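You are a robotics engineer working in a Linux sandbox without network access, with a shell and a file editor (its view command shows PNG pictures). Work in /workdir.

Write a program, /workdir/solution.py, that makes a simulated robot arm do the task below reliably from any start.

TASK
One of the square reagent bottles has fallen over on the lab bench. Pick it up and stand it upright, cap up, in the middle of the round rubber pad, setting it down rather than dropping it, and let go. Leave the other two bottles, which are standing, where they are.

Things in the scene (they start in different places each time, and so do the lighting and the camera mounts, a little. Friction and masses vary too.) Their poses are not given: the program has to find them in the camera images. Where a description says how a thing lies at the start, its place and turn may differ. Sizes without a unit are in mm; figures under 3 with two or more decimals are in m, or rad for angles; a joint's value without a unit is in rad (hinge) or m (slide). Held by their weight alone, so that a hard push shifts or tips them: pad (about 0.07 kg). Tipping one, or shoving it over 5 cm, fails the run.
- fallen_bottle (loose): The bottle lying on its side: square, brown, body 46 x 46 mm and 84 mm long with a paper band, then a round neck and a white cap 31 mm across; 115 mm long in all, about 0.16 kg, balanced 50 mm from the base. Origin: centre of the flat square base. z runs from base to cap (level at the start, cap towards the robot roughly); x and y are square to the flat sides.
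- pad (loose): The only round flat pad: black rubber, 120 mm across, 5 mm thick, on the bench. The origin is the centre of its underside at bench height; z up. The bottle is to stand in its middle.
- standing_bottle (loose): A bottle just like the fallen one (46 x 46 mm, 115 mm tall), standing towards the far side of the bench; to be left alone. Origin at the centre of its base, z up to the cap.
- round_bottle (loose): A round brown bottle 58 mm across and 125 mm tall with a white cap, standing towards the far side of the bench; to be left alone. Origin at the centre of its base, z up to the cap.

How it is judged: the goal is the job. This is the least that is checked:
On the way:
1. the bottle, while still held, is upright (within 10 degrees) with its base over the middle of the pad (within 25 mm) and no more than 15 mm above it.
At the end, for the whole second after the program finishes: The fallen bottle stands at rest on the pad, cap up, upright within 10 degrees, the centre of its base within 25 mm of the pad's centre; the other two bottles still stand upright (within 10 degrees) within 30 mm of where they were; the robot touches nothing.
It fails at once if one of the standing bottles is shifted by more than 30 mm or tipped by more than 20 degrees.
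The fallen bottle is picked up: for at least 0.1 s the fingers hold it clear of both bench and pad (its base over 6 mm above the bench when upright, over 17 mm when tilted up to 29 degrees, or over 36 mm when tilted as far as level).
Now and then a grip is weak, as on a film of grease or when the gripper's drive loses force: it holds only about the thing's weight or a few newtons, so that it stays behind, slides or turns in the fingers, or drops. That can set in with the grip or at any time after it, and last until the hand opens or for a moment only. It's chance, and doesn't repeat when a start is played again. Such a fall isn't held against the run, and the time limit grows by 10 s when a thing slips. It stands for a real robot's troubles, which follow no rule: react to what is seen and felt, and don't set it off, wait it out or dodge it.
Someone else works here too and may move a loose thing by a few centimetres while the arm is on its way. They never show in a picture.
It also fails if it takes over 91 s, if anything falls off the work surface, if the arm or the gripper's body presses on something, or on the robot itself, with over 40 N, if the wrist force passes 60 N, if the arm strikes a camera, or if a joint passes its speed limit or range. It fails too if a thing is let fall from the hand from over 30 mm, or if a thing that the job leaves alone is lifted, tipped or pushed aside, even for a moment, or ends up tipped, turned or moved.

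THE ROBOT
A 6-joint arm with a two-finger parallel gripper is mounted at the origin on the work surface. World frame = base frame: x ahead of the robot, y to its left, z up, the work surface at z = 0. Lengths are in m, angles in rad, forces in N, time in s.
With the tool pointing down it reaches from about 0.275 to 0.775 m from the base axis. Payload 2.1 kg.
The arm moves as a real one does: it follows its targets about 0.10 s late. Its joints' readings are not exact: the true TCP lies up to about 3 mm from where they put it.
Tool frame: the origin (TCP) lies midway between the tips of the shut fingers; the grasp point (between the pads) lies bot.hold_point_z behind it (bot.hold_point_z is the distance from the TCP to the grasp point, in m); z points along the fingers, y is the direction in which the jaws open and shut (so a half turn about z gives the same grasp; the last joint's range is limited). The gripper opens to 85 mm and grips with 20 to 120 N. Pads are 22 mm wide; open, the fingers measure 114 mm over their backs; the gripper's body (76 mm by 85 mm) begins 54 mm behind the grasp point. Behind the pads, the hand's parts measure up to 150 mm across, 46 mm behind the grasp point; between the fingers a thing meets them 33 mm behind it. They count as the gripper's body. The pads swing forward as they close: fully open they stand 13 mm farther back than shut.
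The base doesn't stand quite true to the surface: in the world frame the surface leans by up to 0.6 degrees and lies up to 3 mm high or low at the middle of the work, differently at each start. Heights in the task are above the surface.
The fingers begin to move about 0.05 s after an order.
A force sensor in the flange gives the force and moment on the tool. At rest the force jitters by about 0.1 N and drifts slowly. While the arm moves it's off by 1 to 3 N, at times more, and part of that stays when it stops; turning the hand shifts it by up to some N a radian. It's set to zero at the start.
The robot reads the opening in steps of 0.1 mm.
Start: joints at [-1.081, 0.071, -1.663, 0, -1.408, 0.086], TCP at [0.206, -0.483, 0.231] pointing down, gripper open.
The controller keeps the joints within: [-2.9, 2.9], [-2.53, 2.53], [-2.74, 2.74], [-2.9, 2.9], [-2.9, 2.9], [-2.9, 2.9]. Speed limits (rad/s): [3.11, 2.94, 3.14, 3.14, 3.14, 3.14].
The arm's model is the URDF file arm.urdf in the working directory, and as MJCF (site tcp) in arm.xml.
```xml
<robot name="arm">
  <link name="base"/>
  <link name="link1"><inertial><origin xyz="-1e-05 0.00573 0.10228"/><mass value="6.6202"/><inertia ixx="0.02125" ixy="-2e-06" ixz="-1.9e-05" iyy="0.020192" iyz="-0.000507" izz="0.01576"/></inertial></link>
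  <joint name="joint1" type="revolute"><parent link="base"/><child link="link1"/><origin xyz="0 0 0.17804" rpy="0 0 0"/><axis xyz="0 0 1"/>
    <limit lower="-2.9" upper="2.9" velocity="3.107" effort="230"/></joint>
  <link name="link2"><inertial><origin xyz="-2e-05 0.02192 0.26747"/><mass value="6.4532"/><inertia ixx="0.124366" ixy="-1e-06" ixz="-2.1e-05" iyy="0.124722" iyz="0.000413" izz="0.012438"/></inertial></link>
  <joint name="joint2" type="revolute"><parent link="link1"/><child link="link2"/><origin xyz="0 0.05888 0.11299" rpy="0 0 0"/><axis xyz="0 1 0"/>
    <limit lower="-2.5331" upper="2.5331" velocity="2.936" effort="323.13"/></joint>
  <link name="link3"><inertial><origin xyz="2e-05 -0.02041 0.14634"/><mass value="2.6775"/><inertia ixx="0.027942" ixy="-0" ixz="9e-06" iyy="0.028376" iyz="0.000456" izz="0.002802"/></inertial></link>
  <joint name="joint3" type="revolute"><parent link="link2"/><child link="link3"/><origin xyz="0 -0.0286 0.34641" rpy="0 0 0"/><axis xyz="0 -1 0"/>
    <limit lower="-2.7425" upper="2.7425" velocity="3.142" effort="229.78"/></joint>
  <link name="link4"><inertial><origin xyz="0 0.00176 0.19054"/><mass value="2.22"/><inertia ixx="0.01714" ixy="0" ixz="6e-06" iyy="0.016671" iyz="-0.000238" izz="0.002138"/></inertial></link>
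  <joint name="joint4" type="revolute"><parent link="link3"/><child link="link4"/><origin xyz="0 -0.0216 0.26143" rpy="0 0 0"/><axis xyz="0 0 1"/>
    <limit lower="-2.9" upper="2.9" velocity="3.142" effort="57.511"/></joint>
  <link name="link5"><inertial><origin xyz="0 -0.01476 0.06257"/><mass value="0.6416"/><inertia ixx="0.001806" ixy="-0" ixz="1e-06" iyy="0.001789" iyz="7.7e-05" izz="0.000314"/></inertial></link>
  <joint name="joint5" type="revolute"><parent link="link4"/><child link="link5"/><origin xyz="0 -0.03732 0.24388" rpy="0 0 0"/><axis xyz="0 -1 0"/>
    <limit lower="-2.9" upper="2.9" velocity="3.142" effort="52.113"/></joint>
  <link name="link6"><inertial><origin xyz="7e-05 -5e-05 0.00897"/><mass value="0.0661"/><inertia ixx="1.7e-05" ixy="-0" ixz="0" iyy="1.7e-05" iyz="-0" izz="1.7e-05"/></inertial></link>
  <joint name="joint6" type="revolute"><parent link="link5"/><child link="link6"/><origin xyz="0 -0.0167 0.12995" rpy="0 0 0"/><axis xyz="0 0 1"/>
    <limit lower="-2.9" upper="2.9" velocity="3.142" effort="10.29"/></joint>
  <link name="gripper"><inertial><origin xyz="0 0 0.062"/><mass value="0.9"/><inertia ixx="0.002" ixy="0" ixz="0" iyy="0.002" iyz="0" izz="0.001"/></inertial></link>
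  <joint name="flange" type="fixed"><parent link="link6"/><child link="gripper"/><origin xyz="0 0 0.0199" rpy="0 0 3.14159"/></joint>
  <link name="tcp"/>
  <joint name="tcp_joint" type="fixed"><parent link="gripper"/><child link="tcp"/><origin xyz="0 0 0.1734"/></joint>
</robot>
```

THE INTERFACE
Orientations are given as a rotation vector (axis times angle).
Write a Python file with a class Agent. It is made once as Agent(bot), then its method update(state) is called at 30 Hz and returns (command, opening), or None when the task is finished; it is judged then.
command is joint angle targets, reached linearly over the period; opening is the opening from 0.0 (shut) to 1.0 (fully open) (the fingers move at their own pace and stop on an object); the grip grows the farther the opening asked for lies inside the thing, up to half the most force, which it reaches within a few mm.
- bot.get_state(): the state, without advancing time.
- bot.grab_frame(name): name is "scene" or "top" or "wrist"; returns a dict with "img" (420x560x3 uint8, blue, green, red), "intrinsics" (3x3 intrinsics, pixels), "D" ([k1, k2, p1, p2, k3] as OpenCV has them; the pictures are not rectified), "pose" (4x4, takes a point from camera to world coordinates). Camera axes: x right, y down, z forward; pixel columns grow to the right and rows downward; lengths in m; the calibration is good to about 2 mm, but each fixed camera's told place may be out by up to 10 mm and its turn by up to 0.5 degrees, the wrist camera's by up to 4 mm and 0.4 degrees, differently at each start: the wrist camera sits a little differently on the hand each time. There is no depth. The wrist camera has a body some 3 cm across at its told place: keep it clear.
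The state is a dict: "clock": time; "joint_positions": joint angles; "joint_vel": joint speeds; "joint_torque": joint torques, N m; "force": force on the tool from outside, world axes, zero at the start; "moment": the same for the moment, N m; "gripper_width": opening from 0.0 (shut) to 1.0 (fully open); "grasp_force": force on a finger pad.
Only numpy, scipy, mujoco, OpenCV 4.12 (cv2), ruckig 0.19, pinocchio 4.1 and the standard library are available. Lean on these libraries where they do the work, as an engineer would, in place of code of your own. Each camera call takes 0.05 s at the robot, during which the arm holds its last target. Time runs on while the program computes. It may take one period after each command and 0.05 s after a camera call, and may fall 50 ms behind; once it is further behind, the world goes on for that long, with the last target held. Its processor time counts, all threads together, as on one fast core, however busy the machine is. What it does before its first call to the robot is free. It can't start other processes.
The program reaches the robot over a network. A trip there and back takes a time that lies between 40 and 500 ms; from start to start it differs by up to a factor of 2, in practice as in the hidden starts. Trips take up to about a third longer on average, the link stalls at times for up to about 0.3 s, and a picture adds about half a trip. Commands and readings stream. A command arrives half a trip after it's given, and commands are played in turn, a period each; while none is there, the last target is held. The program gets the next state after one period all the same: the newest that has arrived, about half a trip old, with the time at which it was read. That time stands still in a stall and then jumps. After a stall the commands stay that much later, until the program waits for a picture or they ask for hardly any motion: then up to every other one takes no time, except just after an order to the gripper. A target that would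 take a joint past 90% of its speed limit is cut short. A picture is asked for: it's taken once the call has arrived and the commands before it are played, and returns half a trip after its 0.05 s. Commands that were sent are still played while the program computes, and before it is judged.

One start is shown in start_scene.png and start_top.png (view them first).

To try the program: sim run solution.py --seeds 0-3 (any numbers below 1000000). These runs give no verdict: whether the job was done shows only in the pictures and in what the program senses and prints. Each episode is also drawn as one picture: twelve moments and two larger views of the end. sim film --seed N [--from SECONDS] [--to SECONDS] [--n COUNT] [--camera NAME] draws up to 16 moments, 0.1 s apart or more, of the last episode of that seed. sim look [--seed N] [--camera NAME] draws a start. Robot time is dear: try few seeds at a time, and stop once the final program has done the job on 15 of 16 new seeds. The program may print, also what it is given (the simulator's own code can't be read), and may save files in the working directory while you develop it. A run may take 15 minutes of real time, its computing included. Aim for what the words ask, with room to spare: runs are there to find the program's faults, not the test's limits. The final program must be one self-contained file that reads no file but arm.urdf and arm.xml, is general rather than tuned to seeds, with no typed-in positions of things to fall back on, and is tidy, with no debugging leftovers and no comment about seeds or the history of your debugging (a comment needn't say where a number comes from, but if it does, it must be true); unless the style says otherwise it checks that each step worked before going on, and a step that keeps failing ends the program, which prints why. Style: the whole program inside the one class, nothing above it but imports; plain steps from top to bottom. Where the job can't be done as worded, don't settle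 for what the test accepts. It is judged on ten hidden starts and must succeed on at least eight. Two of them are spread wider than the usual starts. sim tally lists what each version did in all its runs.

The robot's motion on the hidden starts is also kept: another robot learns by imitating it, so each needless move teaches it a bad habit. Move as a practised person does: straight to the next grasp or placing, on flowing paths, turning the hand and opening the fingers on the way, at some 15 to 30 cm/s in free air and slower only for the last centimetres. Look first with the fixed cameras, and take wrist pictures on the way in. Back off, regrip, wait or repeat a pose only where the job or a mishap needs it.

View /workdir/start_scene.png

View /workdir/start_top.png

```bash
cd /workdir; ls -la; cat arm.xml; sim --help; sim run --help; sim look --help; sim film --help; nproc
```

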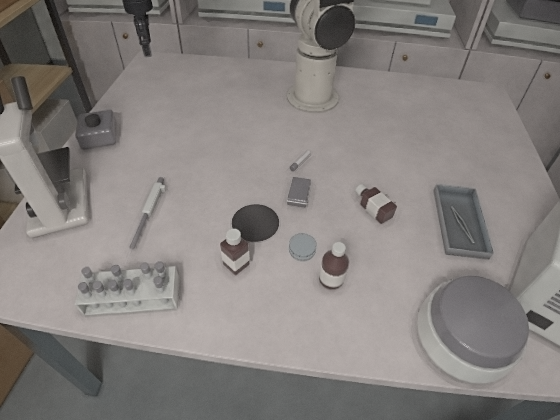

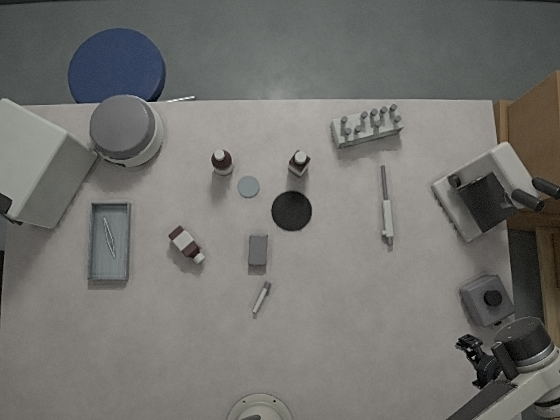

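```text
total 600
drwxr-xr-x  3 agent agent   4096 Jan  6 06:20 .
drwxr-xr-x 23 root  root    4096 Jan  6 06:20 ..
-rw-r--r--  1 agent agent   3038 Jan  1  1970 arm.urdf
-rw-r--r--  1 agent agent   2074 Jan  1  1970 arm.xml
drwxr-xr-x  2 agent agent   4096 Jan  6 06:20 pics
-rw-r--r--  1 agent agent 286848 Jan  1  1970 start_scene.png
-rw-r--r--  1 agent agent 301301 Jan  1  1970 start_top.png
<mujoco model="arm">
  <compiler angle="radian" eulerseq="XYZ"/>
  <worldbody>
    <body name="link1" pos="0 0 0.17804" euler="0 0 0">
      <joint name="joint1" axis="0 0 1" range="-2.9 2.9" armature="7.16"/>
      <inertial pos="-1e-05 0.00573 0.10228" mass="6.6202" fullinertia="0.02125 0.020192 0.01576 -2e-06 -1.9e-05 -0.000507"/>
      <body name="link2" pos="0 0.05888 0.11299" euler="0 0 0">
        <joint name="joint2" axis="0 1 0" range="-2.5331 2.5331" armature="12"/>
        <inertial pos="-2e-05 0.02192 0.26747" mass="6.4532" fullinertia="0.124366 0.124722 0.012438 -1e-06 -2.1e-05 0.000413"/>
        <body name="link3" pos="0 -0.0286 0.34641" euler="0 0 0">
          <joint name="joint3" axis="0 -1 0" range="-2.7425 2.7425" armature="4.16"/>
          <inertial pos="2e-05 -0.02041 0.14634" mass="2.6775" fullinertia="0.027942 0.028376 0.002802 -0 9e-06 0.000456"/>
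          <body name="link4" pos="0 -0.0216 0.26143" euler="0 0 0">
            <joint name="joint4" axis="0 0 1" range="-2.9 2.9" armature="0.275"/>
            <inertial pos="0 0.00176 0.19054" mass="2.22" fullinertia="0.01714 0.016671 0.002138 0 6e-06 -0.000238"/>
            <body name="link5" pos="0 -0.03732 0.24388" euler="0 0 0">
              <joint name="joint5" axis="0 -1 0" range="-2.9 2.9" armature="0.25"/>
              <inertial pos="0 -0.01476 0.06257" mass="0.6416" fullinertia="0.001806 0.001789 0.000314 -0 1e-06 7.7e-05"/>
              <body name="link6" pos="0 -0.0167 0.12995" euler="0 0 0">
                <joint name="joint6" axis="0 0 1" range="-2.9 2.9" armature="0.0277"/>
                <inertial pos="7e-05 -5e-05 0.00897" mass="0.0661" fullinertia="1.7e-05 1.7e-05 1.7e-05 -0 0 -0"/>
                <body name="gripper" pos="0 0 0.0199" euler="0 0 3.14159">
                  <inertial pos="0 0 0.062" mass="0.9" diaginertia="0.002 0.002 0.001"/>
                  <site name="tcp" pos="0 0 0.1734"/>
                </body>
              </body>
            </body>
          </body>
        </body>
      </body>
    </body>
  </worldbody>
</mujoco>usage: sim [-h] {run,look,film,tally} ...

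positional arguments:
  {run,look,film,tally}

options:
  -h, --help            show this help message and exit
usage: sim run [-h] [--seeds SEEDS] [--film] program

positional arguments:
  program

options:
  -h, --help     show this help message and exit
  --seeds SEEDS
  --film
usage: sim look [-h] [--seed SEED] [--camera CAMERA]

options:
  -h, --help       show this help message and exit
  --seed SEED
  --camera CAMERA
usage: sim film [-h] [--seed SEED] [--from START] [--to STOP] [--n N]
                [--camera CAMERA]

options:
  -h, --help       show this help message and exit
  --seed SEED
  --from START
  --to STOP
  --n N
  --camera CAMERA
4
```

```bash
cd /workdir; for s in 0 1 2 3 4 5 6 7 8 9 10 11; do sim look --seed $s --camera top; done; sim look --seed 0 --camera wrist; sim look --seed 0; ls pics; sim tally
```

```text
picture: /workdir/pics/look_1.png
picture: /workdir/pics/look_2.png
picture: /workdir/pics/look_3.png
picture: /workdir/pics/look_4.png
picture: /workdir/pics/look_5.png
picture: /workdir/pics/look_6.png
picture: /workdir/pics/look_7.png
picture: /workdir/pics/look_8.png
picture: /workdir/pics/look_9.png
picture: /workdir/pics/look_10.png
picture: /workdir/pics/look_11.png
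picture: /workdir/pics/look_12.png
picture: /workdir/pics/look_13.png
picture: /workdir/pics/look_14.png
look_1.png
look_10.png
look_11.png
look_12.png
look_13.png
look_14.png
look_2.png
look_3.png
look_4.png
look_5.png
look_6.png
look_7.png
look_8.png
look_9.png
no runs yet
```

```bash
cd /workdir; mkdir -p dev; python3 -c "
import cv2,numpy as np
I=[cv2.imread(f'pics/look_{i}.png') for i in range(1,15)]
print([i.shape for i in I])
cv2.imwrite('dev/m.png',np.vstack([np.hstack(I[r*3:r*3+3]) for r in range(4)]))
"
```

View /workdir/dev/m.png

View /workdir/pics/look_13.png

```text
[(420, 560, 3), (420, 560, 3), (420, 560, 3), (420, 560, 3), (420, 560, 3), (420, 560, 3), (420, 560, 3), (420, 560, 3), (420, 560, 3), (420, 560, 3), (420, 560, 3), (420, 560, 3), (420, 560, 3), (420, 560, 3)]
```

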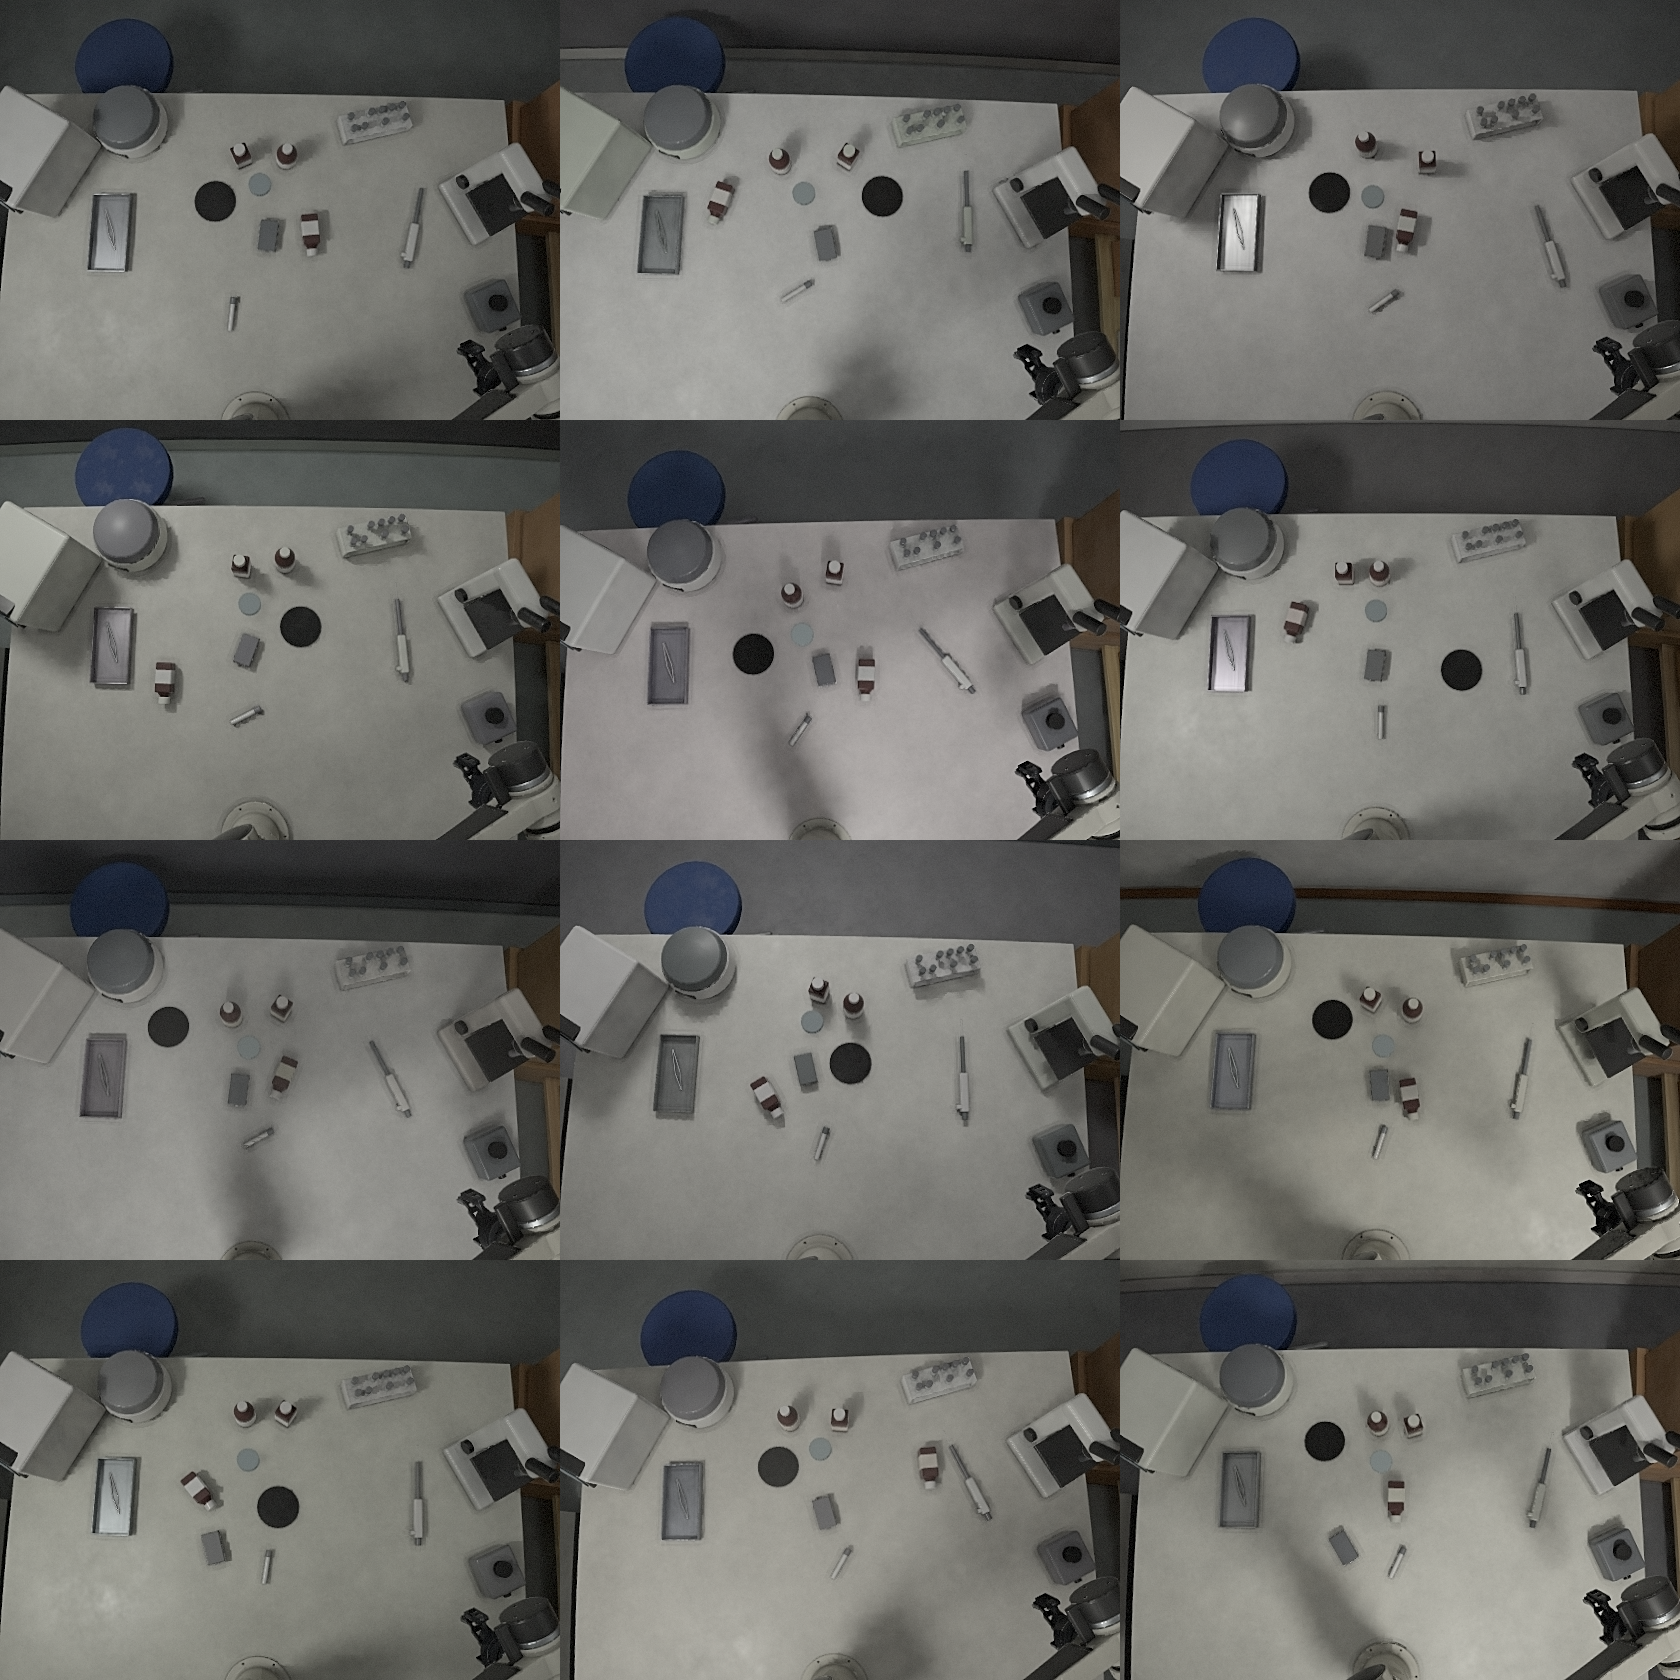

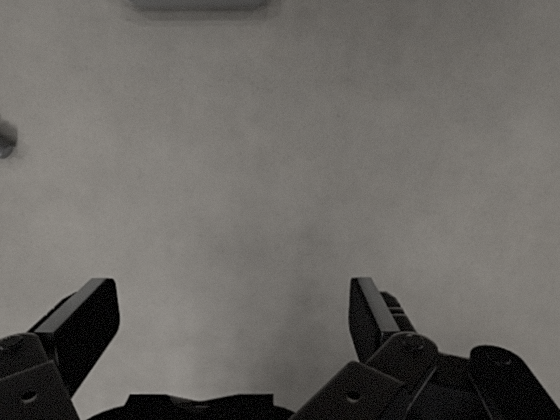

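```bash
cd /workdir; cat > dev/probe.py <<'E'
import numpy as np, pickle, time, os
class Agent:
    def __init__(s,bot):
        s.bot=bot; print([a for a in dir(bot) if not a.startswith('_')], bot.hold_point_z)
    def update(s,st):
        print(st)
        d={'st':st}
        for n in ('top','scene','wrist'):
            d[n]=s.bot.grab_frame(n); print(n,{k:np.round(v,4).tolist() for k,v in d[n].items() if k!='img'}, s.bot.get_state()['clock'])
        i=len([f for f in os.listdir('dev') if f.startswith('probe_')])
        pickle.dump(d,open(f'dev/probe_{i}.pkl','wb'))
        return None
E
sim run dev/probe.py --seeds 2; ls dev pics
```

```text
seed 2: ran (2.87 s)
  peaks (forces smoothed over 0.04 s; joint_speed as a share of its limit): {'wrist_N': 0.02, 'joint_speed': 0.0}
  printed:
    ['MotionError', 'get_state', 'grab_frame', 'hold_point_z'] 0.0187
    {'clock': 0.0, 'joint_positions': array([-1.08047951e+00,  7.09507185e-02, -1.66373686e+00,  7.36549492e-05,
           -1.40771825e+00,  8.65153370e-02]), 'joint_vel': array([-0.00023061, -0.00054424,  0.00104097,  0.00044479,  0.00011615,
           -0.00053998]), 'joint_torque': array([-1.32361515e-01, -2.39252533e+01,  2.13826326e+01, -8.03828522e-01,
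            6.09859513e-03, -5.42944506e-03]), 'force': array([0., 0., 0.]), 'moment': array([-0.00013184,  0.00124769,  0.00094087]), 'grasp_force': 0.0, 'gripper_width': 1.000327868852459}
    top {'intrinsics': [[418.676, 0.0, 276.3452], [0.0, 418.676, 208.044], [0.0, 0.0, 1.0]], 'D': [-0.0822, 0.0, 0.0, 0.0, 0.0], 'pose': [[0.0018, -0.9875, 0.1576, 0.408], [-0.9992, 0.0043, 0.0385, -0.0677], [-0.0387, -0.1576, -0.9867, 1.1736], [0.0, 0.0, 0.0, 1.0]]} 0.3583
    scene {'intrinsics': [[384.2956, 0.0, 275.486], [0.0, 384.2956, 211.4341], [0.0, 0.0, 1.0]], 'D': [-0.0903, 0.0, 0.0, 0.0, 0.0], 'pose': [[-0.1336, 0.7483, -0.6498, 1.1835], [0.9908, 0.1164, -0.0697, 0.0308], [0.0235, -0.6531, -0.7569, 0.7438], [0.0, 0.0, 0.0, 1.0]]} 0.8917
    wrist {'intrinsics': [[385.2953, 0.0, 279.8068], [0.0, 385.2953, 209.9914], [0.0, 0.0, 1.0]], 'D': [-0.0223, 0.0, 0.0, 0.0, 0.0], 'pose': [[-0.9197, -0.3783, -0.1049, 0.2173], [-0.3926, 0.8856, 0.2483, -0.5527], [-0.001, 0.2695, -0.963, 0.3742], [0.0, 0.0, 0.0, 1.0]]} 1.4167
1 run
dev:
m.png
probe.py
probe_0.pkl

pics:
look_1.png
look_10.png
look_11.png
look_12.png
look_13.png
look_14.png
look_2.png
look_3.png
look_4.png
look_5.png
look_6.png
look_7.png
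look_8.png
look_9.png
```

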